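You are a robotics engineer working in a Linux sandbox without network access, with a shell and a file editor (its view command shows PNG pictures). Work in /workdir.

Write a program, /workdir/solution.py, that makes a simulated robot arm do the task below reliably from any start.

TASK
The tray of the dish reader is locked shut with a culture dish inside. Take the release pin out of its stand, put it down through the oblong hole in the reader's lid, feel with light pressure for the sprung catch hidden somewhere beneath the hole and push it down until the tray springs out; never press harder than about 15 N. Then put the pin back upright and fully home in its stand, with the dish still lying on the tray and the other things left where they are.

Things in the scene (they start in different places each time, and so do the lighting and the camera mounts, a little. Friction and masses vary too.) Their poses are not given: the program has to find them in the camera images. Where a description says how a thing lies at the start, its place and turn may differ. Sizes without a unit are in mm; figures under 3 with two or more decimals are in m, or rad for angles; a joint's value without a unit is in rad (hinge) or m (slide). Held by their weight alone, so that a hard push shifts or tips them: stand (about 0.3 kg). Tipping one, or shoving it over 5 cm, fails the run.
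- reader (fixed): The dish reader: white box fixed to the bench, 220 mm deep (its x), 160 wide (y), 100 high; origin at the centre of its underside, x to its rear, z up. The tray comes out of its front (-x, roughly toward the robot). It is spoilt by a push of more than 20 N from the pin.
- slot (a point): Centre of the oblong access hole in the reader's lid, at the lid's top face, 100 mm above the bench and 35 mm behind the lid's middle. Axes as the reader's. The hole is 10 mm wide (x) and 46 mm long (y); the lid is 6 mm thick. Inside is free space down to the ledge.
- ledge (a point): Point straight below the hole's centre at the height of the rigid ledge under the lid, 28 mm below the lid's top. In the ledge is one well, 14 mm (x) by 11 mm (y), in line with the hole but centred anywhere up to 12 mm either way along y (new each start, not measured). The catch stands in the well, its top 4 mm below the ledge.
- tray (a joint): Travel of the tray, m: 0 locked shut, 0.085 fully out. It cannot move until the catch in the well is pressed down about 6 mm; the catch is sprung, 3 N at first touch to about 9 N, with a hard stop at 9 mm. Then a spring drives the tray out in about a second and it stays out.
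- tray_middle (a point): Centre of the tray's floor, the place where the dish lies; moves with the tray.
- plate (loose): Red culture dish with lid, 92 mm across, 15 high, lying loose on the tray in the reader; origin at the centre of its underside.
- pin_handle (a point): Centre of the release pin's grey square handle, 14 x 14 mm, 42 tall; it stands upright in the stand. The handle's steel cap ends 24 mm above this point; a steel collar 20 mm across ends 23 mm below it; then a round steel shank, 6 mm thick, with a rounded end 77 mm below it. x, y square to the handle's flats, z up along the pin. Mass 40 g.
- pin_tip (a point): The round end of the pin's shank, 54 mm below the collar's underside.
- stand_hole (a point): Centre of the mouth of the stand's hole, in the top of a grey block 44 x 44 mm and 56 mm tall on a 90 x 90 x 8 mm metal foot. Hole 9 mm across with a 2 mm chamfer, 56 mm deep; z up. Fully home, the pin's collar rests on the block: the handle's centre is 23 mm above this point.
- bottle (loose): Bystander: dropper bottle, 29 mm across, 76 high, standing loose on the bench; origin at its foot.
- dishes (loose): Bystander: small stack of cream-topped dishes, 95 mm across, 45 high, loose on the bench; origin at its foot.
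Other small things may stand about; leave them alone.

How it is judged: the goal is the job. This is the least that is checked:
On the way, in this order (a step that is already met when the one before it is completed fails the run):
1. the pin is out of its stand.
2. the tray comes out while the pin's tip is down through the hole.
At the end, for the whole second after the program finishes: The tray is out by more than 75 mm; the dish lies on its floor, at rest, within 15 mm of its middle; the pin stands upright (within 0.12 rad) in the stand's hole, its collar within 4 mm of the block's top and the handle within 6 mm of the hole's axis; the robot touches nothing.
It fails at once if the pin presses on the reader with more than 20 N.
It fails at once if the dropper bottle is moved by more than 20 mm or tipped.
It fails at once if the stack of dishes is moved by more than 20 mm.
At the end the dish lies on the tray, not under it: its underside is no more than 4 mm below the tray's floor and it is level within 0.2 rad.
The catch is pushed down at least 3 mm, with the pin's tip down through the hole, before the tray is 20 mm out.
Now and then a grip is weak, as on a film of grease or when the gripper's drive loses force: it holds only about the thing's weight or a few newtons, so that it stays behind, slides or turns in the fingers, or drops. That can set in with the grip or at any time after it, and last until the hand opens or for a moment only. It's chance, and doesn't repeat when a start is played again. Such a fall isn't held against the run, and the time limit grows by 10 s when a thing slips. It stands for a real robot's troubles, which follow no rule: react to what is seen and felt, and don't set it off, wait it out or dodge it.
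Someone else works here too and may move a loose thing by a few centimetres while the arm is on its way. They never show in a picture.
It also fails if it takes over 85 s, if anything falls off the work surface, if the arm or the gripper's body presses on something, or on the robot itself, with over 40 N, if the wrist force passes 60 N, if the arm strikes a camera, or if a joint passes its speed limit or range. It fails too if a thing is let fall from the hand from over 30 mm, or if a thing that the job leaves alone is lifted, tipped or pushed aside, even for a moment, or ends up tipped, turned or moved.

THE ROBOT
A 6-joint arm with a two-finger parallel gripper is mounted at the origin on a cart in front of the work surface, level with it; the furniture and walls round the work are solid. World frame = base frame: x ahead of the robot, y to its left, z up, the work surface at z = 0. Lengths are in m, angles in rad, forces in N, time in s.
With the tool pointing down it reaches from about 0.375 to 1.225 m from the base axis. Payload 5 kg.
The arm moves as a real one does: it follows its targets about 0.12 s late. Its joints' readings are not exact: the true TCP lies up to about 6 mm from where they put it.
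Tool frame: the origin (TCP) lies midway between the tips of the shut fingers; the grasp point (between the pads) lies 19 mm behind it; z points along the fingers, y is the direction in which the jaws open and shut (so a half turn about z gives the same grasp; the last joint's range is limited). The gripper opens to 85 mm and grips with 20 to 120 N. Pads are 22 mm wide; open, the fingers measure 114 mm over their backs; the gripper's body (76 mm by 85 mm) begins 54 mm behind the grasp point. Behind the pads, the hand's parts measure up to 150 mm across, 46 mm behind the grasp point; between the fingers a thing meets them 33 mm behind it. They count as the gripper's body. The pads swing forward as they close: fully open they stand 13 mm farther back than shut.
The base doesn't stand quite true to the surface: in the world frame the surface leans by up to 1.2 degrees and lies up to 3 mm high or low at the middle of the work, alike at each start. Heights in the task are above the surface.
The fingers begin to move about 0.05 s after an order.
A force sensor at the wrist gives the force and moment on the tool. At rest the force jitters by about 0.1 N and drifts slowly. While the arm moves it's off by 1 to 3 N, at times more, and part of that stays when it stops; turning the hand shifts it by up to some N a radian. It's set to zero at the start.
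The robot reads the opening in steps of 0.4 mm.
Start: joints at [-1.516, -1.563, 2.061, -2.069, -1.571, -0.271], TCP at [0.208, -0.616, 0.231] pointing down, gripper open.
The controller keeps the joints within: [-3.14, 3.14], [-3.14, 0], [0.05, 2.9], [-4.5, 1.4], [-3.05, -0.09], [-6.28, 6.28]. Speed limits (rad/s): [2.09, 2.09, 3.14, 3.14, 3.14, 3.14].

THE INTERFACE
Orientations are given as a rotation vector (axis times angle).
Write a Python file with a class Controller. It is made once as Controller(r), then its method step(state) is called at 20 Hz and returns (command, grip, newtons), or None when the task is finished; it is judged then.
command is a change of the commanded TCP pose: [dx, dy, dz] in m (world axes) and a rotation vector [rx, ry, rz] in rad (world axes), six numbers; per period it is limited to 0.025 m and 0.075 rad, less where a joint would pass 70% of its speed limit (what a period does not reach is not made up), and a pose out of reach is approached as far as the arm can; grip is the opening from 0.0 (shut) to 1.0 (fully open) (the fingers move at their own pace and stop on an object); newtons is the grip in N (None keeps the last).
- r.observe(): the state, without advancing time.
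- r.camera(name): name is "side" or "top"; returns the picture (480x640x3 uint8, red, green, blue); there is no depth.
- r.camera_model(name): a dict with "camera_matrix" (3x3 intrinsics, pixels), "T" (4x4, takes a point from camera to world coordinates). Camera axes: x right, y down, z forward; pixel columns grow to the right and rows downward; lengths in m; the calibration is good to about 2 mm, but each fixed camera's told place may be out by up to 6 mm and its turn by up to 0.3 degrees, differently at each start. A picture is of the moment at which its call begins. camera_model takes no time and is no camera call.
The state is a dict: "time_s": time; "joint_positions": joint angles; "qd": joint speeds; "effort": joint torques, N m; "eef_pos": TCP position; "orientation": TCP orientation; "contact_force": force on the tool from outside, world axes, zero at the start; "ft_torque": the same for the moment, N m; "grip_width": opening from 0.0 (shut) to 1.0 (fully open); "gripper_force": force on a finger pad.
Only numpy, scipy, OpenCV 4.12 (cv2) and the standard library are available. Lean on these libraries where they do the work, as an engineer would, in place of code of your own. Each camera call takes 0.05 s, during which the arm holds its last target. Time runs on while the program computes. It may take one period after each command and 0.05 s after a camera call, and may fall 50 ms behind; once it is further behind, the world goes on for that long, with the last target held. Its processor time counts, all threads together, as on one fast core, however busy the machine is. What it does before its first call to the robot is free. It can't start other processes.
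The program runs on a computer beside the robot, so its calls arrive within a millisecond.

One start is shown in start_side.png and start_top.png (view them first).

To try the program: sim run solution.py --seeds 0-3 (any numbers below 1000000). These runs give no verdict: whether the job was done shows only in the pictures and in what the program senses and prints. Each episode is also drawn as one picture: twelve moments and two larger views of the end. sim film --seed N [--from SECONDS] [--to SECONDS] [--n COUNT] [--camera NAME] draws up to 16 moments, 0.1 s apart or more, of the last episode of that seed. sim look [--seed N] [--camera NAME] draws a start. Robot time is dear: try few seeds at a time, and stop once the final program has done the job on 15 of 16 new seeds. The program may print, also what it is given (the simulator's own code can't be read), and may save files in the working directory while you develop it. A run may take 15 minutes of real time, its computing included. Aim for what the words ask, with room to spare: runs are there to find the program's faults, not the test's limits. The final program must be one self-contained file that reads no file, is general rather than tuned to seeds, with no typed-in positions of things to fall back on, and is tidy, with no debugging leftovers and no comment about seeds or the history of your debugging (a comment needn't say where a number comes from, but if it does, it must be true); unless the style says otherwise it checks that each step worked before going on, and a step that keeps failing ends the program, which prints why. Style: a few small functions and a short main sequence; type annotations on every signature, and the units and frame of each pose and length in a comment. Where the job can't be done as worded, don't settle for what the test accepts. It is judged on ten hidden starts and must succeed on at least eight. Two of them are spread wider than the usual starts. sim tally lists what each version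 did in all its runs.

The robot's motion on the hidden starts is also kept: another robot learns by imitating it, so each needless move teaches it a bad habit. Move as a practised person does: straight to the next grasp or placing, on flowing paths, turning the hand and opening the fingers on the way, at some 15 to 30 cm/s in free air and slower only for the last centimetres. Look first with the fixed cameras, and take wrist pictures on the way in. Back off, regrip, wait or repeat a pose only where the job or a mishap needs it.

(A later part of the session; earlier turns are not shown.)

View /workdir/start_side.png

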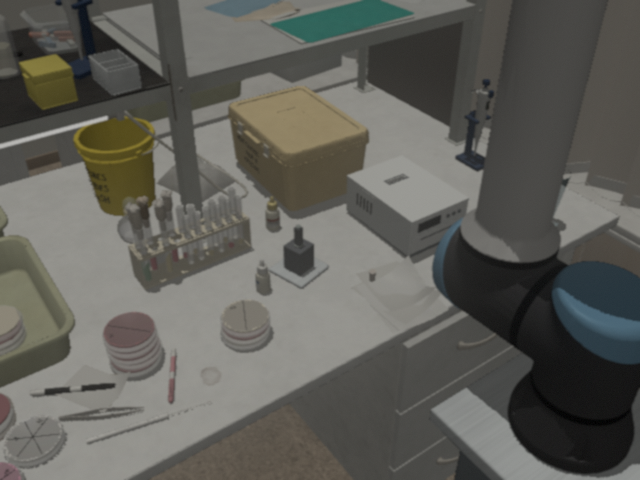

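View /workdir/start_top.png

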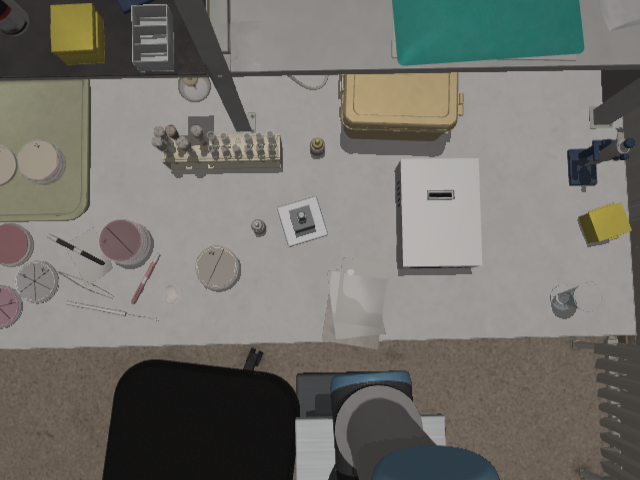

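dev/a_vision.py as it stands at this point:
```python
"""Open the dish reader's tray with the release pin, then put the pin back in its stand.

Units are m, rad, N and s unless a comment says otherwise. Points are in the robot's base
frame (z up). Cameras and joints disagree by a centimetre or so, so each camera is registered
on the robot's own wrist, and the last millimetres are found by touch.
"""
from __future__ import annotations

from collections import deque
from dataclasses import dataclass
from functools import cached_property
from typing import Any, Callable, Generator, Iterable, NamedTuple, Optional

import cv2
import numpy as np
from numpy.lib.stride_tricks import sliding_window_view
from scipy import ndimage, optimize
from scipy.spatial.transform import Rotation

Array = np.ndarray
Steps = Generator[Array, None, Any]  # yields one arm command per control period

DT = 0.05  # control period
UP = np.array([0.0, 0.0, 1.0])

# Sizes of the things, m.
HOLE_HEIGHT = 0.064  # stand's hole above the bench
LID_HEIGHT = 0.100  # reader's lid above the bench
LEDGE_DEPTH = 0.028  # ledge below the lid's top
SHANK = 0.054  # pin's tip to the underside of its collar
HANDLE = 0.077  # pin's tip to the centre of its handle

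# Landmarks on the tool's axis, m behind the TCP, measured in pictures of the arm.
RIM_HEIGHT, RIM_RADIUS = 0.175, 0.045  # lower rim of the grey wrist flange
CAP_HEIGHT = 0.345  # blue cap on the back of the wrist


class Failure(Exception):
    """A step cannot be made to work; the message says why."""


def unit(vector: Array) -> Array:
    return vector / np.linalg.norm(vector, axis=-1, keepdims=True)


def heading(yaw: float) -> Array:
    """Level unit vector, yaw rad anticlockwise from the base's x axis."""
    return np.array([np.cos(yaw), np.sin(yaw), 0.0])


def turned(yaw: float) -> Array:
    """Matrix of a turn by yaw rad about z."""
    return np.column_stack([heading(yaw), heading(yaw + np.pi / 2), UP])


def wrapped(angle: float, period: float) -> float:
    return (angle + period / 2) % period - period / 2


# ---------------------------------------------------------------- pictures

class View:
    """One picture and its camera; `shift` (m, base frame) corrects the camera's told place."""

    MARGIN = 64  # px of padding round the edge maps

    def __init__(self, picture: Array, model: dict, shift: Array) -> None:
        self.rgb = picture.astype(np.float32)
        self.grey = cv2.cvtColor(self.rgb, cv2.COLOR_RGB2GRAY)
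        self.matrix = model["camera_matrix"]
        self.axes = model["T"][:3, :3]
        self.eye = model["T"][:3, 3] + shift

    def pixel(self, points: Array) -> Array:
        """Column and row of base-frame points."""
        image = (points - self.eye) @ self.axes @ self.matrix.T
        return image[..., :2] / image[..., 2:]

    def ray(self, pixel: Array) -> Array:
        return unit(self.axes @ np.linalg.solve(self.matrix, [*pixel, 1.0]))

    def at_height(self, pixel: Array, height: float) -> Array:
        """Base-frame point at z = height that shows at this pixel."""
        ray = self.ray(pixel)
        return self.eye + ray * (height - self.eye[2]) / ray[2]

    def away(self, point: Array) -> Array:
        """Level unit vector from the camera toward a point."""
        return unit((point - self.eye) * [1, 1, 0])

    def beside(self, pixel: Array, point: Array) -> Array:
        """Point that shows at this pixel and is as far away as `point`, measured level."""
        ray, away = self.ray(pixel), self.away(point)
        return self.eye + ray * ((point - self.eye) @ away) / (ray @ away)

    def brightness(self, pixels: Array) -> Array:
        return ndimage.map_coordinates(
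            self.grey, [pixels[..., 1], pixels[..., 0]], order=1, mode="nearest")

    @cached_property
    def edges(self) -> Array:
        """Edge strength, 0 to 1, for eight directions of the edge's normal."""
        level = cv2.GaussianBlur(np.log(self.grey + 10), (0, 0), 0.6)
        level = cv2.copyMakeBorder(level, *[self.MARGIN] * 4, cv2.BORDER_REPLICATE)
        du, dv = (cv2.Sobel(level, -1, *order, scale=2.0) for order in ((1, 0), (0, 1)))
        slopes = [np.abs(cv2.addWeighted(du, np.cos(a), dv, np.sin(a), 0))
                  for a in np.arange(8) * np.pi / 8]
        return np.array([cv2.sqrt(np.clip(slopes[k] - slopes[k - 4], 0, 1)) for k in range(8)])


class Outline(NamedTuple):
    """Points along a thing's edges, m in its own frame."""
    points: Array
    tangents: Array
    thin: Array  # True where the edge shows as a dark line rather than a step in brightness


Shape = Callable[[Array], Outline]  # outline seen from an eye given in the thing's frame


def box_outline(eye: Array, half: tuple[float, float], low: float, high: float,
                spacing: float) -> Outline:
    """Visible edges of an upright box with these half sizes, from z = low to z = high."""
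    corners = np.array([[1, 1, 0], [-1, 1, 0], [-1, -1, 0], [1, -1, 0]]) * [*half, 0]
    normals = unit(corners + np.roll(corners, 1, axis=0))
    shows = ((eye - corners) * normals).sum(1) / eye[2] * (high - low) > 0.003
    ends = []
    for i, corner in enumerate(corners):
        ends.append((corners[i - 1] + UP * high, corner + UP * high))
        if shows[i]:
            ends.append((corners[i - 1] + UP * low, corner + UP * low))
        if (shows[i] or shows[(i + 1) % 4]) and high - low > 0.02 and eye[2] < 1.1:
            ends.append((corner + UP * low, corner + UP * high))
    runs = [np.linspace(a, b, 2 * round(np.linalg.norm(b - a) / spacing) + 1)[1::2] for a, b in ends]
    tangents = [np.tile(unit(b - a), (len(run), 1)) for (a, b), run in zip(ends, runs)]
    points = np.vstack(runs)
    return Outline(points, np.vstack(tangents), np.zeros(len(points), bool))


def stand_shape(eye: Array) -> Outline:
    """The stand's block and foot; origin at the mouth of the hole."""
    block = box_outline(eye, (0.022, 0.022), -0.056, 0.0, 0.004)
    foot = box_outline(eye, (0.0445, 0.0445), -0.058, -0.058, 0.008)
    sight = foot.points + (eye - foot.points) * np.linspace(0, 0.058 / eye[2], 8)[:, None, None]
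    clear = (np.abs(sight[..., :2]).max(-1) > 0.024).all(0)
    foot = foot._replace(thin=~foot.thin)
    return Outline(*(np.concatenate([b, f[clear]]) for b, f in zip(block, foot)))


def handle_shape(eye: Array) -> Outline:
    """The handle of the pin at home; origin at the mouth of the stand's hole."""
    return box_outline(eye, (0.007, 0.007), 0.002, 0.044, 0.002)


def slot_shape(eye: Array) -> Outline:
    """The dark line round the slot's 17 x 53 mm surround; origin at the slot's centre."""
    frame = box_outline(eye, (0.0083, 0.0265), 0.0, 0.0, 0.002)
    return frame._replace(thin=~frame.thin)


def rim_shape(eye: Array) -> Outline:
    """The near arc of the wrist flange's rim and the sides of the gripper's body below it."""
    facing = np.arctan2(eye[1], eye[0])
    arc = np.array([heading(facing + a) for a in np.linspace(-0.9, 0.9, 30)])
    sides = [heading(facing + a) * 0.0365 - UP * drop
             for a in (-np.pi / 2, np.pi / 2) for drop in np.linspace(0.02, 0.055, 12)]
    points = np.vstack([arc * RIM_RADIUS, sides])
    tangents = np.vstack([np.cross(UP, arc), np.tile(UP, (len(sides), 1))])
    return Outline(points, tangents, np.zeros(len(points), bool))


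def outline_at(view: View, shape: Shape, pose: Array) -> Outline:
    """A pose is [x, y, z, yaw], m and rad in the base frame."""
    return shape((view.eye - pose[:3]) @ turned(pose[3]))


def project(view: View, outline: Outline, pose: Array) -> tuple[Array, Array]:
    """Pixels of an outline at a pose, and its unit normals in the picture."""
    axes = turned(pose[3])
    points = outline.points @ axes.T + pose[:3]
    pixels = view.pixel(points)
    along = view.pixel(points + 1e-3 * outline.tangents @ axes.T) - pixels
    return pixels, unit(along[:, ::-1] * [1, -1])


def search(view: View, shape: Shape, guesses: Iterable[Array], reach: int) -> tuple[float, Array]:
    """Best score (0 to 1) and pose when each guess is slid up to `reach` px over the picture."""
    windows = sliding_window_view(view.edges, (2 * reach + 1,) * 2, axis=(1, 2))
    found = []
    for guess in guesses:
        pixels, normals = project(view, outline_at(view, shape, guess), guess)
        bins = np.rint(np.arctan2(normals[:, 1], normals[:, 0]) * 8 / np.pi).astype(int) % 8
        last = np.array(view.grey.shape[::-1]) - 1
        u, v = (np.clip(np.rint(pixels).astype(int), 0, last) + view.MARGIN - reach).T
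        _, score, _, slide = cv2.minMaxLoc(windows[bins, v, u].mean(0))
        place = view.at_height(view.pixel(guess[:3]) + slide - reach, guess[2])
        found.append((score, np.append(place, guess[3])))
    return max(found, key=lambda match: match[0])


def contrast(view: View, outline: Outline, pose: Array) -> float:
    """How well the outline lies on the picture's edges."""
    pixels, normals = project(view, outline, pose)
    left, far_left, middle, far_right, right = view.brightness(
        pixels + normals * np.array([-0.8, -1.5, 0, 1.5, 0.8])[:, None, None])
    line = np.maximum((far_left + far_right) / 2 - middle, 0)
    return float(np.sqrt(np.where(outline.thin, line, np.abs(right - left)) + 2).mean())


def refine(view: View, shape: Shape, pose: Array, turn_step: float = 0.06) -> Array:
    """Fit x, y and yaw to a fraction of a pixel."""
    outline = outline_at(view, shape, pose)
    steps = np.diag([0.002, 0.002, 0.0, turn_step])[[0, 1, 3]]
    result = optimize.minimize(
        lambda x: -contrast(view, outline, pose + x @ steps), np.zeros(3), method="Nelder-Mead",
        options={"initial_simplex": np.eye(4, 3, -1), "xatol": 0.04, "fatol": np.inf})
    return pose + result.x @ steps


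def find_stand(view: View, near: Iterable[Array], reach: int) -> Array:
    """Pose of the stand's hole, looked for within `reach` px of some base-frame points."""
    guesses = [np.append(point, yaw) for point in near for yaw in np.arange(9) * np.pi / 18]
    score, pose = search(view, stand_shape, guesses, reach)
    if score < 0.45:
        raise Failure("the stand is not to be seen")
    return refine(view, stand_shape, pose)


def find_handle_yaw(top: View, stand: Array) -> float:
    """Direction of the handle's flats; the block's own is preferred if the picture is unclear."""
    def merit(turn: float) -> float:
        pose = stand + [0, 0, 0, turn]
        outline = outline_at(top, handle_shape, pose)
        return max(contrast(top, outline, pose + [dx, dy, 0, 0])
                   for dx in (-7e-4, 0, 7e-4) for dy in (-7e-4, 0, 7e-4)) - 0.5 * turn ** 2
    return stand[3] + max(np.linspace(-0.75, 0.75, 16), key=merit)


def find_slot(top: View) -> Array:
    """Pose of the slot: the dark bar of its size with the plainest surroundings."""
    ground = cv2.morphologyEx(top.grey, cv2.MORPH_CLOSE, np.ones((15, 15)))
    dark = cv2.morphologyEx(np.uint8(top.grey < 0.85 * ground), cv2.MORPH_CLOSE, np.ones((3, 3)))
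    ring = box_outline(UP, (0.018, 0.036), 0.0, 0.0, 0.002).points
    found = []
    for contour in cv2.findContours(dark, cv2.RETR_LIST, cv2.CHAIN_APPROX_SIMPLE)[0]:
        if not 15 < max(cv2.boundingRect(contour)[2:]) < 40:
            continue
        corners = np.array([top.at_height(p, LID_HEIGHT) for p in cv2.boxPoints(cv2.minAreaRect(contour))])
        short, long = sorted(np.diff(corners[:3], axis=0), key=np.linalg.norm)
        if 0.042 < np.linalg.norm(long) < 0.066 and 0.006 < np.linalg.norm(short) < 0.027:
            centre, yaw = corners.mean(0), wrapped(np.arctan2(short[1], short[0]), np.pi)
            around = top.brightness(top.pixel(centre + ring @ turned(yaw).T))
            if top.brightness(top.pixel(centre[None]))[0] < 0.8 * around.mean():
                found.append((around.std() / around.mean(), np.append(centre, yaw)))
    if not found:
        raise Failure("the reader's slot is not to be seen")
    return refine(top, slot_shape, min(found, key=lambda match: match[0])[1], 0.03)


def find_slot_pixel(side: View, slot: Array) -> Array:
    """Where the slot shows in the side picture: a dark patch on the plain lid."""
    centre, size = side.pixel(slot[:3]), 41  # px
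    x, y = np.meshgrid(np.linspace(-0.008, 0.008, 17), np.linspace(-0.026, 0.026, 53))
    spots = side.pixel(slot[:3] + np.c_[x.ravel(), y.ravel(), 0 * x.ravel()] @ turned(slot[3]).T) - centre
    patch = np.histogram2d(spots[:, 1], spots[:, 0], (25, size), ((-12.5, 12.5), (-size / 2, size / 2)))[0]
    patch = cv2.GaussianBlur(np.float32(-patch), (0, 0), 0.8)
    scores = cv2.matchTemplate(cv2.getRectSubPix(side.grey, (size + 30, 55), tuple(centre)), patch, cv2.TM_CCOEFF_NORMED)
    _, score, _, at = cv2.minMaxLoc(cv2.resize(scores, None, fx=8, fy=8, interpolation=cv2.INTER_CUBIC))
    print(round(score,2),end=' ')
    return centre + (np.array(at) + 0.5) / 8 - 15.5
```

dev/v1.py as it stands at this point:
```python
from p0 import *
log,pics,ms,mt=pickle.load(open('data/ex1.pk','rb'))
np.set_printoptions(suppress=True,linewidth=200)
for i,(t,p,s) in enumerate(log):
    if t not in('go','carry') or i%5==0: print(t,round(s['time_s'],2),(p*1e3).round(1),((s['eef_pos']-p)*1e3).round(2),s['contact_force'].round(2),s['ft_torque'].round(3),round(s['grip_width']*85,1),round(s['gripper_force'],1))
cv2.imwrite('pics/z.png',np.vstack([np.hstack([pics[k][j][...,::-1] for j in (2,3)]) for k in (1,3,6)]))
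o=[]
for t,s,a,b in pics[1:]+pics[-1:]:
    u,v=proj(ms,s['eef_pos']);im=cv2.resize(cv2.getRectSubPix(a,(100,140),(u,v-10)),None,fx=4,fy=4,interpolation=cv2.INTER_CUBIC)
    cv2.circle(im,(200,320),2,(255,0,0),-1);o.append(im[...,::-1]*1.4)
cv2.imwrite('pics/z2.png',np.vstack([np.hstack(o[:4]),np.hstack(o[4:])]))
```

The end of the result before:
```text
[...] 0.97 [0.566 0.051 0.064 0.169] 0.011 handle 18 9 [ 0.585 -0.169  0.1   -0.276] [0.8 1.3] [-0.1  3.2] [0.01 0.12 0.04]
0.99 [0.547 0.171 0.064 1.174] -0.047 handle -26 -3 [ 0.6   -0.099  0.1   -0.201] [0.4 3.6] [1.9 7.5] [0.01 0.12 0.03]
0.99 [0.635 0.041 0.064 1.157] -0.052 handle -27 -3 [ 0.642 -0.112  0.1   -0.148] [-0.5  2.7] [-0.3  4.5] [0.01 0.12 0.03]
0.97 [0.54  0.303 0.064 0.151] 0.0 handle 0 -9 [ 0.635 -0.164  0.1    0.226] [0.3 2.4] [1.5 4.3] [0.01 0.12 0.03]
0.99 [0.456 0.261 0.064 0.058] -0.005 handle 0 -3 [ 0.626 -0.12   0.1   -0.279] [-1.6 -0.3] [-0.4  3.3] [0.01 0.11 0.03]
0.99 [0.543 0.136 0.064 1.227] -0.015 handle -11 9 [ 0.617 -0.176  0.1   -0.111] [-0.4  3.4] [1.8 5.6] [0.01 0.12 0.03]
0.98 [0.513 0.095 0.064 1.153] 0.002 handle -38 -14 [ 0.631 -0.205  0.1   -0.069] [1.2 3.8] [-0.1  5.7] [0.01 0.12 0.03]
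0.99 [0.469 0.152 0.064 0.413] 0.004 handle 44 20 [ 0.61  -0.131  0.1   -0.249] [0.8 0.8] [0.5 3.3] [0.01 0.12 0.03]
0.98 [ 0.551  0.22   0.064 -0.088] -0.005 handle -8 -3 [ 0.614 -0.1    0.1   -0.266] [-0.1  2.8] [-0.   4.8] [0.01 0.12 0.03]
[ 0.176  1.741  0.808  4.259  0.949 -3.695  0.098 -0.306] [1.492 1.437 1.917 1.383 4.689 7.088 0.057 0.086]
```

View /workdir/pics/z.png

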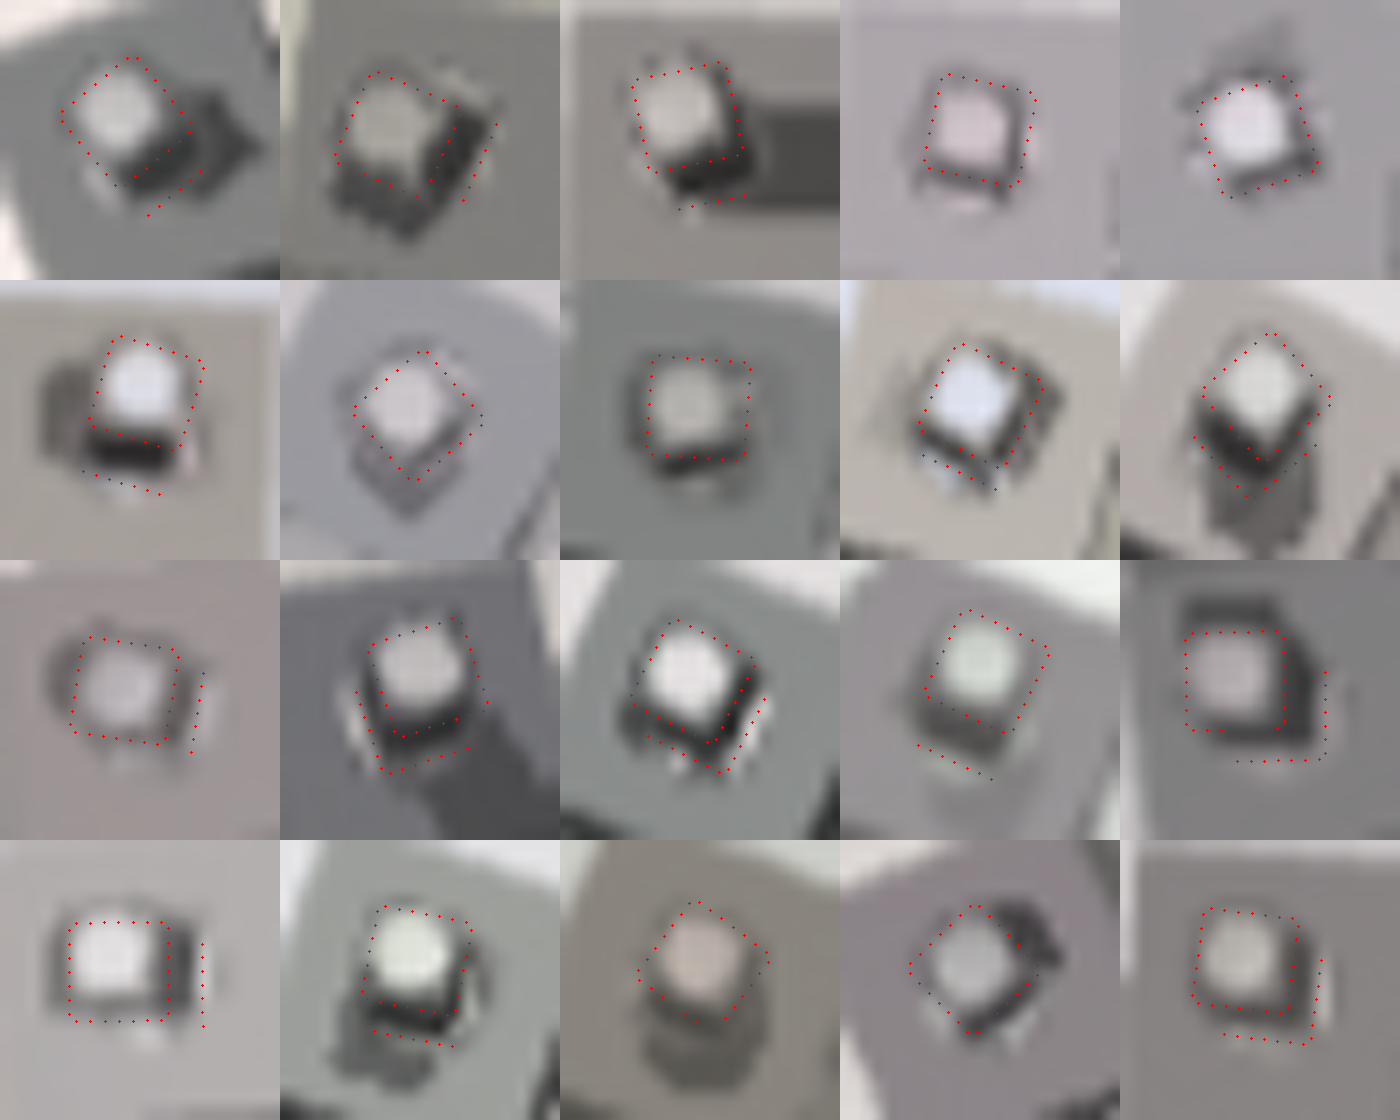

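```bash
cd /workdir; python3 - <<'E'
s=open('dev/a_vision.py').read()
s=s.replace("    print(round(score,2),end=' ')\n","")
s+='''

def wrist_error_top(top: View, tcp: Array) -> Array:
    """Level shift (m) that puts the wrist's blue cap where the upright hand's joints say it is."""
    cap = tcp + UP * CAP_HEIGHT
    red, blue = top.rgb[..., 0], top.rgb[..., 2]
    mask = cv2.morphologyEx(np.uint8((red < 0.75 * blue) & (blue > 55)), cv2.MORPH_OPEN, np.ones((5, 5)))
    _, _, stats, centres = cv2.connectedComponentsWithStats(mask)
    errors = [cap - top.at_height(centre, cap[2])
              for centre, area in zip(centres[1:], stats[1:, cv2.CC_STAT_AREA]) if area > 1500]
    return min([e for e in errors if np.linalg.norm(e) < 0.02], key=np.linalg.norm, default=np.zeros(3))


def wrist_error_side(side: View, tcp: Array) -> Array:
    """Shift (m) that puts the wrist's rim where the upright hand's joints say it is."""
    rim = tcp + UP * RIM_HEIGHT
    _, pose = search(side, rim_shape, [np.append(rim, 0.0)], 12)
    return rim - side.beside(side.pixel(refine(side, rim_shape, pose, 0.0)[:3]), rim)


def find_shank(side: View, tip: Array, swing: Array) -> Optional[tuple[Array, float]]:
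    """The held pin's tip (pixel) and tilt, given where the upright pin's tip should be.

    The pin can slide along itself and turn between the pads, which moves its tip along
    the level unit vector `swing`. Returns None if no shank shows.
    """
    grain = 0.0005  # m between samples
    across = np.cross(UP, side.away(tip))
    offsets = np.arange(-24, 25) * grain
    heights = np.arange(-90, 170) * grain
    weights = np.concatenate([np.full(20, -1.0), np.ones(96), np.full(20, -1.0)])[:, None] / 96
    pivot, found = tip + UP * (HANDLE + 0.005), []
    for tilt in np.linspace(-0.42, 0.42, 25):
        axis = UP * np.cos(tilt) - swing * np.sin(tilt)
        grid = pivot + (heights[:, None, None] - HANDLE - 0.005) * axis + offsets[:, None] * across
        strip = cv2.remap(side.grey, np.float32(side.pixel(grid)), None, cv2.INTER_CUBIC)
        darkness = np.minimum(strip[:, :-22], strip[:, 22:]) / (strip[:, 11:-11] + 5)
        line = np.sqrt(np.clip(darkness - 0.95, 0, 1))
        scores = cv2.filter2D(line, -1, weights, anchor=(0, 20))[20:-116]
        _, score, _, (u, v) = cv2.minMaxLoc(scores)
        found.append((score - 0.15 * abs(tilt), side.pixel(grid[v + 20, u + 11]), tilt))
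    score, pixel, tilt = max(found, key=lambda match: match[0])
    print(f"DBG shank {score:.2f} tilt {tilt:.2f}")
    return (pixel, tilt) if score > 0.25 else None
'''
open('dev/a_vision.py','w').write(s)
E
cat > dev/p6.py <<'E'
from a_vision import *
import pickle,time
np.set_printoptions(suppress=True,linewidth=200,precision=1)
log,pics,ms,mt=pickle.load(open('data/ex1.pk','rb'))
for t,s,a,b in pics[1:]:
    S=View(a,ms,0);p=s['eef_pos'];t0=time.process_time()
    print(t,wrist_error_top(View(b,mt,0),p)*1e3,wrist_error_side(S,p)*1e3,time.process_time()-t0)
    if t in('lift','slot','touch'):
        t0=time.process_time();tip=p-UP*.068
        r=find_shank(S,tip,Rotation.from_rotvec(s['orientation']).as_matrix()[:,0])
        if r: print((S.beside(r[0],tip)-p)*1e3,time.process_time()-t0)
E
python3 dev/p6.py
```

```text
hover [-1.   3.1  0. ] [-0.6 -1.1  0.3] 0.032922125999999996
low [-1.2  2.9  0. ] [-0.7 -1.3  0.4] 0.02092371999999998
round [-1.4  3.   0. ] [-0.9 -1.6  0.4] 0.01867726599999997
closed [-1.3  3.  -0. ] [-0.9 -1.6  0.4] 0.02200468600000005
lift [-0.8  3.2  0. ] [-0.5 -1.   0.3] 0.0190397630000001
DBG shank 0.88 tilt -0.00
[  1.    1.7 -81.5] 0.0371943079999999
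slot [9.6 3.7 0. ] [-0.1 -0.1  2.9] 0.020639764000000005
DBG shank 0.65 tilt 0.28
[ -1.3  -1.3 -70. ] 0.03607453699999996
touch [4.3 4.4 0. ] [0.  0.  2.9] 0.01949359500000014
DBG shank 0.49 tilt 0.07
[ -0.6  -0.6 -55. ] 0.036875127999999924
```

```bash
cd /workdir; cat > dev/p7.py <<'E'
from a_vision import *
import pickle,time
log,pics,ms,mt=pickle.load(open('data/ex1.pk','rb'));o=[]
for t,s,a,b in pics[5:]:
    S=View(a,ms,0);tip=s['eef_pos']-UP*.068;across=np.cross(UP,S.away(tip))
    grid=tip+(np.arange(200,-90,-1)*.0005)[:,None,None]*UP+(np.arange(-50,51)*.0005)[:,None]*across
    st=cv2.remap(S.grey,np.float32(S.pixel(grid)),None,cv2.INTER_CUBIC)
    dk=np.minimum(st[:,:-22],st[:,22:])/(st[:,11:-11]+5)
    o+=[st*1.3,np.sqrt(np.clip(dk-.95,0,1))*255]
cv2.imwrite('pics/z.png',cv2.resize(np.hstack(o),None,fx=3,fy=3).clip(0,255).astype(np.uint8))
E
python3 dev/p7.py
```

View /workdir/pics/z.png

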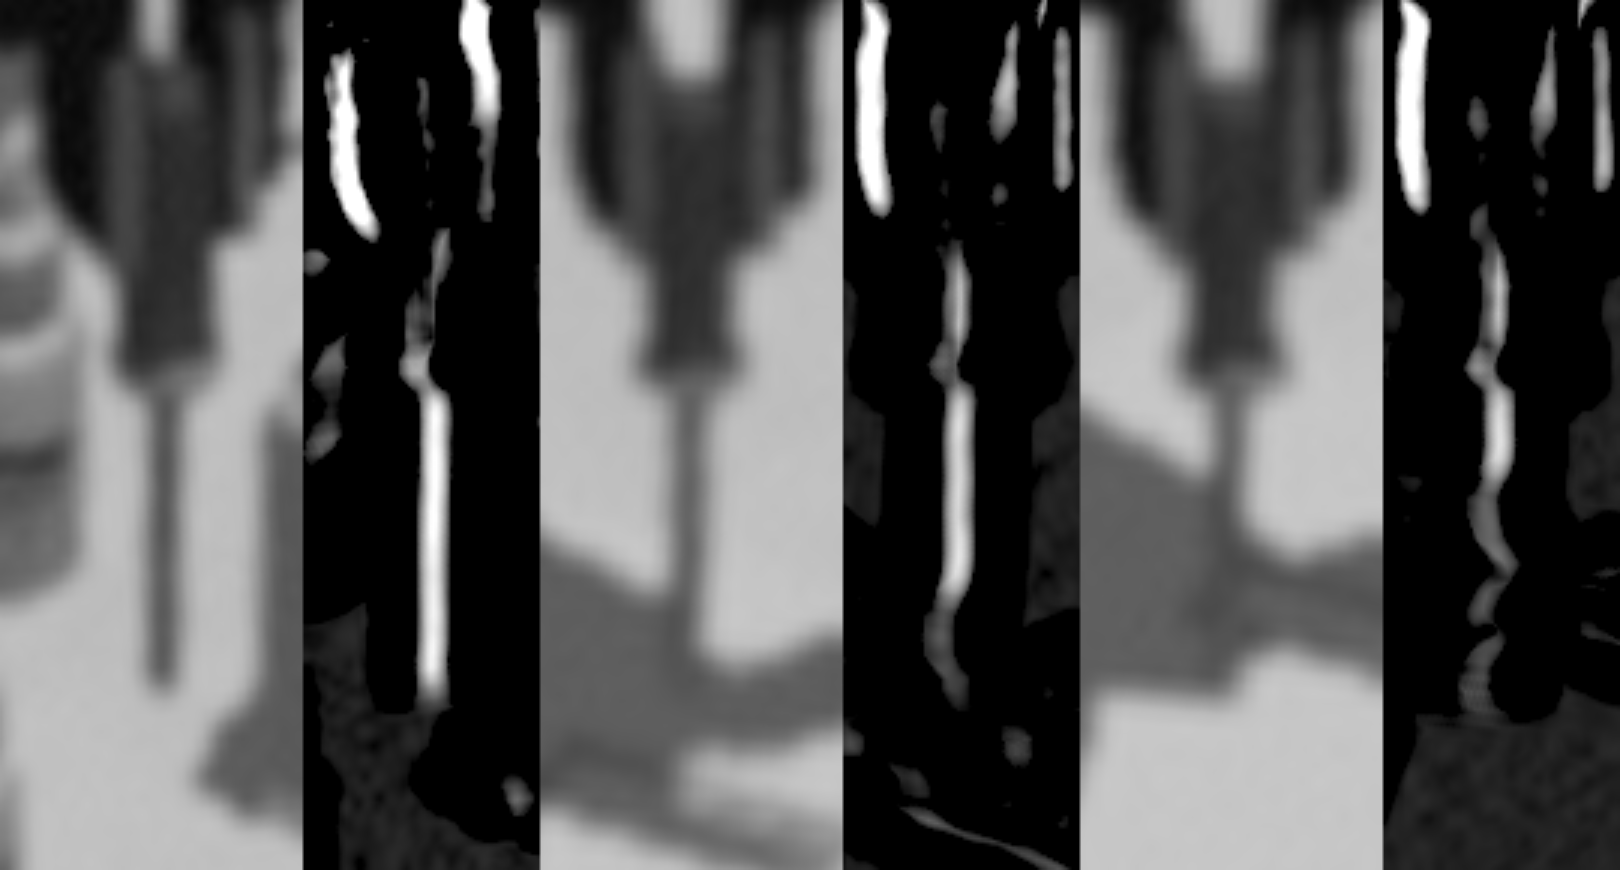

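```bash
cd /workdir; python3 - <<'E'
s=open('dev/a_vision.py').read()
s=s[:s.index('def find_shank')]+'''def find_shank(side: View, tip: Array) -> Optional[tuple[Array, float]]:
    """The held pin's tip as seen (base frame), given where the upright pin's tip should be.

    Also gives its slant in the picture, rad, positive with the tip to the left.
    The pin may have slid along itself or turned between the pads. None if no shank shows.
    """
    left = np.cross(UP, side.away(tip))
    pivot = HANDLE + 0.005
    offsets = np.arange(-34, 35) * 0.0005
    heights = np.arange(-90, 140) * 0.0005 - pivot
    found = []
    for slant in np.linspace(-0.35, 0.35, 29):
        axis = UP * np.cos(slant) - left * np.sin(slant)
        grid = tip + UP * pivot + heights[:, None, None] * axis + offsets[:, None] * left
        strip = np.log(cv2.remap(side.grey, np.float32(side.pixel(grid)), None, cv2.INTER_CUBIC) + 10)
        far_a, near_a, middle, near_b, far_b = (strip[:, i:i + 21] for i in (0, 12, 24, 36, 48))
        widening = np.maximum(np.minimum(far_a - near_a, far_b - near_b), 0)
        line = np.sqrt(np.clip(np.minimum(near_a, near_b) - middle - widening, 0, 0.6))
        shank = cv2.blur(line, (1, 96), anchor=(0, 0))[:-108]
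        collar = np.minimum(near_a[96:-12] - near_a[108:], near_b[96:-12] - near_b[108:])
        _, score, _, (u, v) = cv2.minMaxLoc(shank + 0.3 * np.clip(collar, 0, 0.8))
        found.append((score - 0.2 * abs(slant), grid[v, u + 24], slant))
    score, seen, slant = max(found, key=lambda match: match[0])
    print(f"DBG shank {score:.2f} slant {slant:.2f}", ((seen - tip) * 1e3).round(1))
    return (seen, slant) if score > 0.3 else None


def triangulate(top: View, top_pixel: Array, side: View, side_pixel: Array) -> Array:
    """Base-frame point on the side camera's ray, as far along it as the top camera says."""
    point = top.at_height(top_pixel, 0.0)
    for _ in range(6):
        point = side.beside(side_pixel, top.at_height(top_pixel, point[2]))
    return point


def dish_shows(view: View, slot: Array) -> bool:
    """Whether red shows in front of the reader, where the open tray holds the dish."""
    x, y, z = np.mgrid[-0.21:-0.155:0.004, -0.036:0.037:0.004, -0.07:-0.069:0.01].reshape(3, -1)
    pixels = view.pixel(slot[:3] + np.c_[x, y, z] @ turned(slot[3]).T)
    red, green, blue = cv2.remap(view.rgb, np.float32(pixels[None]), None, cv2.INTER_LINEAR)[0].T
    share = np.mean(red > 1.4 * np.maximum(green, blue) + 3)
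    print(f"DBG red {share:.2f}")
    return bool(share > 0.1)
'''
open('dev/a_vision.py','w').write(s)
E
cat > dev/b_motion.py <<'E'


# ---------------------------------------------------------------- moving and feeling

FREE_SPEED, ACCELERATION = 0.28, 0.7  # m/s and m/s^2 in free air
TOUCH_SPEED = 0.010  # m/s where the tip may meet something
TURN_LENGTH = 0.25  # m of path that a turn of 1 rad counts as
TOUCH = 1.5  # N that count as contact
SERVO_STIFFNESS, HAND_STIFFNESS = 14e3, 21e3  # N/m: joints behind their target; hand and pin
LEVER = 0.35  # m from the pin's tip to the point that the sensor's moments are about
OPENING, GRIP = 0.046, 45.0  # m between the open pads; N
FULL_OPENING = 0.085
CLEARANCE = 0.042  # m kept under the tip in transit: the pin may have slid down in the fingers


class Slipped(Exception):
    """The pin has left the fingers."""


def upright(yaw: float) -> Rotation:
    """Hand pointing down, its x axis along heading(yaw)."""
    return Rotation.from_euler("xz", [np.pi, yaw])


def rounded(corners: Array, radius: float) -> Array:
    """Points along a polyline whose corners are cut by parabolas."""
    t = np.linspace(0, 1, 25)[:, None]
    points = [corners[:1]]
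    for before, corner, after in zip(corners, corners[1:], corners[2:]):
        a, b = (corner + (end - corner) * min(0.5, radius / (np.linalg.norm(end - corner) + 1e-9))
                for end in (before, after))
        points.append((1 - t) ** 2 * a + 2 * t * (1 - t) * corner + t ** 2 * b)
    return np.vstack(points + [corners[-1:]])


class Arm:
    """Steers a working point: the TCP when the hand is empty, else the pin's tip."""

    def __init__(self, state: dict) -> None:
        self.state = state
        self.tcp = np.array(state["eef_pos"])  # commanded, base frame
        self.rotation = Rotation.from_rotvec(state["orientation"])  # commanded
        self.offset = np.zeros(3)  # working point in the tool frame
        self.opening = FULL_OPENING
        self.holding = False
        self.speed = 0.0
        self.tare()

    @property
    def goal(self) -> Array:
        """Commanded place of the working point."""
        return self.tcp + self.rotation.apply(self.offset)

    @property
    def place(self) -> Array:
        """Measured place of the working point."""
        return self.state["eef_pos"] + Rotation.from_rotvec(self.state["orientation"]).apply(self.offset)

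    @property
    def width(self) -> float:
        return self.state["grip_width"] * FULL_OPENING

    @property
    def force(self) -> Array:
        """Force on the pin's tip, base axes; the level part comes from the less noisy moments."""
        moment = self.state["ft_torque"] - self.zero["ft_torque"]
        up = self.state["contact_force"][2] - self.zero["contact_force"][2]
        return np.array([-moment[1] / LEVER, moment[0] / LEVER, up])

    def tare(self) -> None:
        self.zero = self.state

    def command(self, goal: Array, rotation: Optional[Rotation] = None) -> Array:
        """The period's command that sends the working point to `goal`."""
        rotation = self.rotation if rotation is None else rotation
        tcp = goal - rotation.apply(self.offset)
        change = np.concatenate([tcp - self.tcp, (rotation * self.rotation.inv()).as_rotvec()])
        self.speed = float(np.linalg.norm(goal - self.goal)) / DT
        self.tcp, self.rotation = tcp, rotation
        return change

    def wait(self, seconds: float) -> Steps:
        for _ in range(round(seconds / DT)):
            yield self.command(self.goal)

    def glide(self, vias: list[tuple[Array, Rotation]], radius: float = 0.03,
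              speed: float = FREE_SPEED, end_speed: float = 0.0, guard: float = np.inf) -> Steps:
        """One smooth move past some poses; it stops early at an upward force of `guard` N."""
        start = self.rotation
        corners = [np.concatenate([point, TURN_LENGTH * (rotation * start.inv()).as_rotvec()])
                   for point, rotation in [(self.goal, start), *vias]]
        path = rounded(np.array(corners), radius)
        lengths = np.append(0, np.linalg.norm(np.diff(path, axis=0), axis=1).cumsum())
        done, pace, step = 0.0, self.speed, ACCELERATION * DT
        while done < lengths[-1]:
            if self.force[2] > guard:
                yield self.command(self.place + UP * 0.0005)
                return
            braking = np.sqrt(end_speed ** 2 + step ** 2 + 2 * ACCELERATION * (lengths[-1] - done)) - step
            pace = min(speed, pace + step, max(braking, end_speed, 0.01))
            done += pace * DT
            pose = np.array([np.interp(done, lengths, column) for column in path.T])
            yield self.command(pose[:3], Rotation.from_rotvec(pose[3:] / TURN_LENGTH) * start)
        self.speed = end_speed

    def lean(self, newtons: float, speed: float = 0.0, drift: Optional[Array] = None) -> Array:
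        """One period of pressing down with about `newtons` while giving way sideways.

        Out of contact the tip sinks at `speed`, if given. `drift` is a level velocity, m/s.
        """
        force, goal = self.force, self.goal
        push = force * [1, 1, 0]
        if drift is not None:
            goal += drift * DT
            push -= unit(drift) * (push @ unit(drift))
        size = np.linalg.norm(push)
        if size > 0.3:
            goal += push / size * min((size - 0.3) * 1.2e-4, 4e-4)
        if speed and force[2] < TOUCH:
            goal[2] -= speed * DT
        else:
            goal[2] = self.place[2] + (force[2] - newtons) / HAND_STIFFNESS - newtons / SERVO_STIFFNESS
        return self.command(goal)

    def feel_down(self, floor: float, newtons: float, speed: float = TOUCH_SPEED) -> Steps:
        """Lower the tip to z = floor. Returns True if something stops it on the way."""
        trail = deque(maxlen=4)
        while self.place[2] > floor:
            trail.append(self.place)
            still = len(trail) == trail.maxlen and np.linalg.norm(trail[0] - trail[-1]) < 3e-4
            if still and self.force[2] > 0.7 * newtons:
                return True
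            yield self.lean(newtons, speed)
        return False

    def sweep(self, end: Array, newtons: float = 3.5) -> Steps:
        """Slide the tip lightly toward `end`. Returns True if it starts to sink into an opening."""
        along = unit((end - self.goal) * [1, 1, 0])
        heights = deque(maxlen=7)
        while (end - self.goal) @ along > 0:
            heights.append(self.place[2])
            if max(heights) - heights[-1] > 7e-4 or self.force @ along < -4.5:
                return True
            yield self.lean(newtons, drift=along * TOUCH_SPEED)
        return False

    def grip(self) -> Steps:
        """Close the fingers. Returns True if they hold something as thick as the handle."""
        self.opening = 0.0
        for _ in range(20):
            yield self.command(self.goal)
            if self.state["gripper_force"] > 0.8 * GRIP:
                break
        print(f"DBG grip {self.width*1e3:.1f} {self.state['gripper_force']:.1f}")
        self.holding = 0.011 < self.width < 0.019 and self.state["gripper_force"] > 0.5 * GRIP
        return self.holding

    def release(self) -> Steps:
        self.holding, self.opening, self.offset = False, OPENING, np.zeros(3)
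        for _ in range(12):
            yield self.command(self.goal)
            if self.width > 0.026:
                break


# ---------------------------------------------------------------- the job

GRASP_HEIGHT = 0.008  # fingertips above the collar's underside
HOVER_HEIGHT = 0.085  # fingertips above the stand's hole while the cameras look
TRIES = 4


class Scene:
    """What the cameras tell about the stand and the slot."""

    def __init__(self, robot: Any) -> None:
        self.robot = robot
        self.shifts = {"top": np.zeros(3), "side": np.zeros(3)}
        self.registered = False
        self.top, self.side = self.look("top"), self.look("side")
        bench = [np.array([x, y, HOLE_HEIGHT]) for x in np.arange(0.38, 0.8, 0.11)
                 for y in np.arange(-0.38, 0.55, 0.11)]
        self.slot = find_slot(self.top)  # [x, y, z, yaw]
        self.stand = find_stand(self.top, bench, 28)  # [x, y, z, yaw] of the hole's mouth
        self.handle_turn = find_handle_yaw(self.top, self.stand) - self.stand[3]
        side_stand = find_stand(self.side, [self.stand[:3]], 30)
        self.stand_pixels = self.top.pixel(self.stand[:3]), self.side.pixel(side_stand[:3])
        self.slot_pixels = self.top.pixel(self.slot[:3]), find_slot_pixel(self.side, self.slot)

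    def look(self, name: str) -> View:
        return View(self.robot.camera(name), self.robot.camera_model(name), self.shifts[name])

    def tcp(self) -> Array:
        return self.robot.observe()["eef_pos"]

    def register(self) -> View:
        """Tie both cameras to the upright hand and correct the poses. Returns the side picture."""
        top_tcp, top = self.tcp(), self.look("top")
        side_tcp, side = self.tcp(), self.look("side")
        self.shifts = {"top": wrist_error_top(top, top_tcp), "side": wrist_error_side(side, side_tcp)}
        for name, view in (("top", self.top), ("side", self.side), ("side", side)):
            view.eye += self.shifts[name]
        for pose, pixels in ((self.stand, self.stand_pixels), (self.slot, self.slot_pixels)):
            pose[:3] = triangulate(self.top, pixels[0], self.side, pixels[1])
        self.registered = True
        print("DBG reg", [(v * 1e3).round(1) for v in self.shifts.values()], self.stand.round(4), self.slot.round(4))
        return side

    def track_stand(self, side: View) -> float:
        """Find the stand afresh, as someone may have moved it. Returns how far it went."""
        before, self.stand = self.stand, find_stand(side, [self.stand[:3]], 45)
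        print("DBG stand", ((self.stand - before)[:2] * 1e3).round(1))
        return float(np.linalg.norm((self.stand - before)[:2]))

    def grasp_rotation(self) -> Rotation:
        """Jaws on the pair of the handle's flats that needs the least turn at the slot."""
        return upright(self.slot[3] + wrapped(self.stand[3] + self.handle_turn - self.slot[3], np.pi / 2))


def approach(arm: Arm, scene: Scene) -> Steps:
    """Swing round the base, above everything on the bench, to just over the pin."""
    hover, rotation = scene.stand[:3] + UP * HOVER_HEIGHT, scene.grasp_rotation()
    radius = (np.hypot(*arm.goal[:2]) + np.hypot(*hover[:2])) / 2
    middle = unit(unit(arm.goal * [1, 1, 0]) + unit(hover * [1, 1, 0])) * radius + UP * arm.goal[2]
    halfway = Rotation.concatenate([arm.rotation, rotation]).mean()
    arm.opening = OPENING
    yield from arm.glide([(middle, halfway), (hover + UP * 0.05, rotation), (hover, rotation)], radius=0.4)


def take_pin(arm: Arm, scene: Scene) -> Steps:
    """From over the stand, grip the pin's handle."""
    for _ in range(TRIES):
        scene.track_stand(scene.look("side") if scene.registered else scene.register())
        hole, rotation = scene.stand[:3], scene.grasp_rotation()
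        over = hole + UP * max(arm.goal[2] - hole[2] - 0.1 * np.linalg.norm((arm.goal - hole)[:2]) - 0.02, 0.06)
        arm.tare()
        yield from arm.glide([(over, rotation), (hole + UP * GRASP_HEIGHT, rotation)], speed=0.15, guard=6.0)
        moved = scene.track_stand(scene.look("side"))
        if moved < 0.006 and arm.goal[2] < hole[2] + GRASP_HEIGHT + 0.003:
            if (yield from arm.grip()):
                arm.offset = np.array([0.0, 0.0, arm.goal[2] - hole[2] + SHANK])
                return
            yield from arm.release()
        yield from arm.glide([(arm.goal * [1, 1, 0] + UP * (hole[2] + HOVER_HEIGHT), rotation)])
    raise Failure("the pin's handle cannot be gripped")


def carry(arm: Arm, scene: Scene, target: Array, rotation: Rotation) -> Steps:
    """Draw the pin straight up and bring its tip over a base-frame point in one arc."""
    height = scene.slot[2] + CLEARANCE
    up, over = (point * [1, 1, 0] + UP * height for point in (arm.goal, target))
    vias = [(up, arm.rotation), (over, rotation)]
    if target[2] + CLEARANCE < height - 0.01:
        vias.append((target + UP * CLEARANCE, rotation))
    yield from arm.glide(vias, radius=0.028)
    yield from arm.wait(0.1)


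def sight_pin(arm: Arm, scene: Scene) -> tuple[View, Rotation]:
    """Correct the tip's place in the hand. Gives the picture and the hand's turn for an upright pin."""
    arm.state = scene.robot.observe()
    side, tip = scene.look("side"), arm.place
    sighting = find_shank(side, tip)
    if sighting is None:
        return side, arm.rotation
    seen, slant = sighting
    left, swing = np.cross(UP, side.away(tip)), arm.rotation.apply([1.0, 0.0, 0.0])
    tilt = 0.0
    if abs(slant) > 0.06 and abs(swing @ left) > 0.3:
        tilt = np.arctan(np.tan(slant) / (swing @ left))
        seen = side.beside(side.pixel(seen), tip + swing * HANDLE * np.sin(tilt))
    arm.offset = arm.offset + arm.rotation.inv().apply(seen - tip)
    return side, Rotation.from_rotvec(np.cross(UP, swing) * tilt) * arm.rotation


def enter(arm: Arm, mouth: Array, rotation: Rotation, doubt: Array) -> Steps:
    """Put the tip into an opening; if it lands beside it, feel for it along the unit vector `doubt`."""
    arm.tare()
    over = mouth + UP * max(0.6 * (arm.goal[2] - mouth[2]), 0.012)
    yield from arm.glide([(over, rotation), (mouth + UP * 0.004, rotation)],
                         speed=0.12, end_speed=TOUCH_SPEED, guard=4.0)
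    ends = [mouth + doubt * 0.008, mouth - doubt * 0.010, mouth + doubt * 0.014]
    for _ in range(2 * TRIES):
        if not (yield from arm.feel_down(mouth[2] - 0.007, 4.0)):
            return
        print("DBG missed", ((arm.place - mouth) * 1e3).round(1))
        while ends and not (yield from arm.sweep(ends[0])):
            ends.pop(0)
        if not ends:
            break
    raise Failure("the pin's tip does not find the opening")


def press_if_sprung(arm: Arm) -> Steps:
    """Try what is under the tip and press it down if it gives. Returns True if it felt like the catch."""
    start = arm.place[2]
    if (yield from arm.feel_down(start - 0.0012, 6.0, 0.0)):
        return False
    sprung_from = arm.place[2]
    for _ in range(round(5.0 / DT)):
        if arm.force[2] < 4.5:
            sprung_from = arm.place[2]
        if arm.force[2] > 10.3:
            break
        yield arm.lean(12.0)
    print(f"DBG pressed {(start-arm.place[2])*1e3:.1f} sprung {(sprung_from-arm.place[2])*1e3:.1f} F {arm.force[2]:.1f}")
    return sprung_from - arm.place[2] > 0.0025


def touch_down(arm: Arm, floor: float) -> Steps:
    """Lower the tip until it first meets something."""
    while arm.force[2] < TOUCH + 0.5:
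        if arm.place[2] < floor:
            raise Failure("the pin's tip meets nothing under the slot")
        yield arm.lean(4.0, TOUCH_SPEED)


def release_tray(arm: Arm, scene: Scene) -> Steps:
    """Put the pin through the slot, slide it along the ledge into the well and press the catch."""
    slot, yaw = scene.slot[:3], scene.slot[3]
    along = heading(yaw + np.pi / 2)
    mouth = slot - along * 0.008
    yield from carry(arm, scene, mouth, upright(yaw))
    _, rotation = sight_pin(arm, scene)
    yield from arm.wait(DT)
    yield from enter(arm, mouth, rotation, heading(yaw))
    yield from arm.glide([(arm.goal * [1, 1, 0] + UP * (slot[2] - LEDGE_DEPTH + 0.005), rotation)],
                         speed=0.04, end_speed=TOUCH_SPEED, guard=4.0)
    ends = [slot + along * 0.015, slot - along * 0.016, slot + along * 0.016]
    for _ in range(2 * TRIES):
        yield from touch_down(arm, slot[2] - LEDGE_DEPTH - 0.04)
        print("DBG touch", (turned(yaw).T @ (arm.place - slot) * 1e3).round(1))
        if (yield from press_if_sprung(arm)):
            yield from arm.wait(0.3)
            dish_shows(scene.look("top"), scene.slot), dish_shows(scene.look("side"), scene.slot)
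            return
        while ends and not (yield from arm.sweep(ends[0])):
            ends.pop(0)
        if not ends:
            break
        onward = along * np.sign((ends[0] - arm.goal) @ along)
        for _ in range(3):
            yield arm.lean(3.5, drift=onward * TOUCH_SPEED)
    raise Failure("no catch is to be felt under the slot")


def seat_pin(arm: Arm, scene: Scene) -> Steps:
    """From over the stand, lower the pin until its collar rests on the block, and let go."""
    side, rotation = sight_pin(arm, scene)
    scene.track_stand(side)
    hole = scene.stand[:3]
    yield from arm.wait(DT)
    yield from enter(arm, hole, rotation, side.away(hole))
    yield from arm.glide([(arm.goal * [1, 1, 0] + UP * (hole[2] - SHANK + 0.004), rotation)],
                         speed=0.08, end_speed=TOUCH_SPEED, guard=4.0)
    stopped = yield from arm.feel_down(hole[2] - SHANK - 0.012, 3.5)
    print("DBG seated", stopped, ((arm.place - hole) * 1e3).round(1))
    if arm.place[2] > hole[2] - SHANK / 2:
        raise Failure("the pin sticks in the stand's hole")
    yield from arm.release()
    yield from arm.glide([(arm.goal + UP * 0.07, arm.rotation)])


def job(arm: Arm, scene: Scene) -> Steps:
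    yield from approach(arm, scene)
    for _ in range(TRIES):
        try:
            yield from take_pin(arm, scene)
            rotation = arm.rotation
            yield from release_tray(arm, scene)
            yield from carry(arm, scene, scene.stand[:3], rotation)
            yield from seat_pin(arm, scene)
            dish_shows(scene.look("top"), scene.slot), dish_shows(scene.look("side"), scene.slot)
            return
        except Slipped:
            print("DBG SLIPPED", arm.state["time_s"], arm.place)
            yield from arm.release()
            yield from arm.glide([(arm.goal + UP * 0.05, arm.rotation)])
            yield from arm.wait(0.5)
            scene.look("top"), scene.look("side")
            raise Failure("dropped")


class Controller:
    def __init__(self, r: Any) -> None:
        self.robot = r
        self.arm = Arm(r.observe())
        self.steps = self.run()

    def run(self) -> Steps:
        try:
            yield from job(self.arm, Scene(self.robot))
        except Failure as reason:
            print(f"Stopped: {reason}.")

    def step(self, state: dict) -> Optional[tuple[Array, float, float]]:
        arm = self.arm
        arm.state = state
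        try:
            lost = arm.holding and arm.width < 0.009
            command = self.steps.throw(Slipped()) if lost else next(self.steps)
        except StopIteration:
            return None
        return command, arm.opening / FULL_OPENING, GRIP
E
cat > dev/c_log.py <<'E'


import pickle as _pk, glob as _gl
_C = Controller
class _R:
    def __init__(s, r): s.r=r; s.pics=[]; s.camera_model=r.camera_model; s.observe=r.observe
    def camera(s, n):
        st=s.r.observe(); im=s.r.camera(n); s.pics.append((n,st,im)); return im
class Controller(_C):
    def __init__(s, r):
        s.log=[]; super().__init__(_R(r))
    def step(s, st):
        try: out=super().step(st)
        except Exception:
            s.dump(); raise
        g=s.steps; names=[]
        while g is not None and getattr(g,'gi_frame',None): names.append(g.gi_code.co_name); g=g.gi_yieldfrom
        s.log.append(('/'.join(names[2:]),st,s.arm.goal,s.arm.place,s.arm.force))
        if out is None or st['time_s']>84.5 and not hasattr(s,'d'): s.dump()
        return out
    def dump(s):
        s.d=1;k=len(_gl.glob('/workdir/data/r*.pk')); r=s.robot
        _pk.dump(dict(log=s.log,pics=r.pics,top=r.camera_model('top'),side=r.camera_model('side')),open(f'/workdir/data/r{k:03d}.pk','wb'))
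        h=[l[1] for l in s.log if 'grip' not in l[0] and 'release/' not in l[0]+'/' and 0.1<l[1]['grip_width']<0.25]
        print('log',k,'minGripF',round(min([x['gripper_force'] for x in h],default=-1),1))
E
cat > dev/run.sh <<'E'
cd /workdir; cat dev/a_vision.py dev/b_motion.py $2 dev/c_log.py > dev/t.py; a=${1%-*}; b=${1#*-}; for s in $(seq $a $b); do sim run dev/t.py --seeds $s-$s | grep -v '^1 run' | sed 's/(forces smoothed.*limit)//; s/DBG //'; done
E
cat > dev/show.py <<'E'
import pickle,sys,numpy as np
np.set_printoptions(suppress=True,linewidth=200)
d=pickle.load(open(f'data/r{int(sys.argv[1]):03d}.pk','rb'));a,b=map(float,sys.argv[2:4]);k=int(sys.argv[4]) if len(sys.argv)>4 else 1
for n,s,g,p,f in d['log'][::k]:
    if a<=s['time_s']<=b: print('%.2f'%s['time_s'],n[-28:],(p*1e3).round(1),((g-p)*1e3).round(1),f.round(1),round(s['grip_width']*85,1),round(s['gripper_force']))
E
bash dev/run.sh 0-0
```

```text
seed 0: ran (19.63 s, 0.33 s of it while the program computed)
  peaks : {'wrist_N': 41.45, 'joint_speed': 0.25}
  printed:
    reg [array([-1.3,  3.1,  0. ]), array([-0.6, -1.1,  0.3])] [0.552  0.2347 0.0476 0.3498] [ 0.6255 -0.2045  0.0849 -0.2884]
    stand [-1.5  1. ]
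    stand [0. 0.]
    grip 16.4 53.2
    shank 0.92 slant 0.02 [-1.  -1.   0.5]
    touch [ -0.4  -8.  -24.4]
    touch [ -0.6   2.6 -28.5]
    touch [ -0.4   7.3 -28.5]
    touch [ -0.6   7.5 -28.6]
    touch [ -0.6   7.7 -28.5]
    touch [ -0.5   7.4 -28.6]
    touch [ -0.4   7.4 -28.7]
    touch [ -0.5   7.5 -28.7]
    Stopped: no catch is to be felt under the slot.
    log 0 minGripF 43.7
seed 0 drawn, picture: /workdir/pics/film_22_0.png
```

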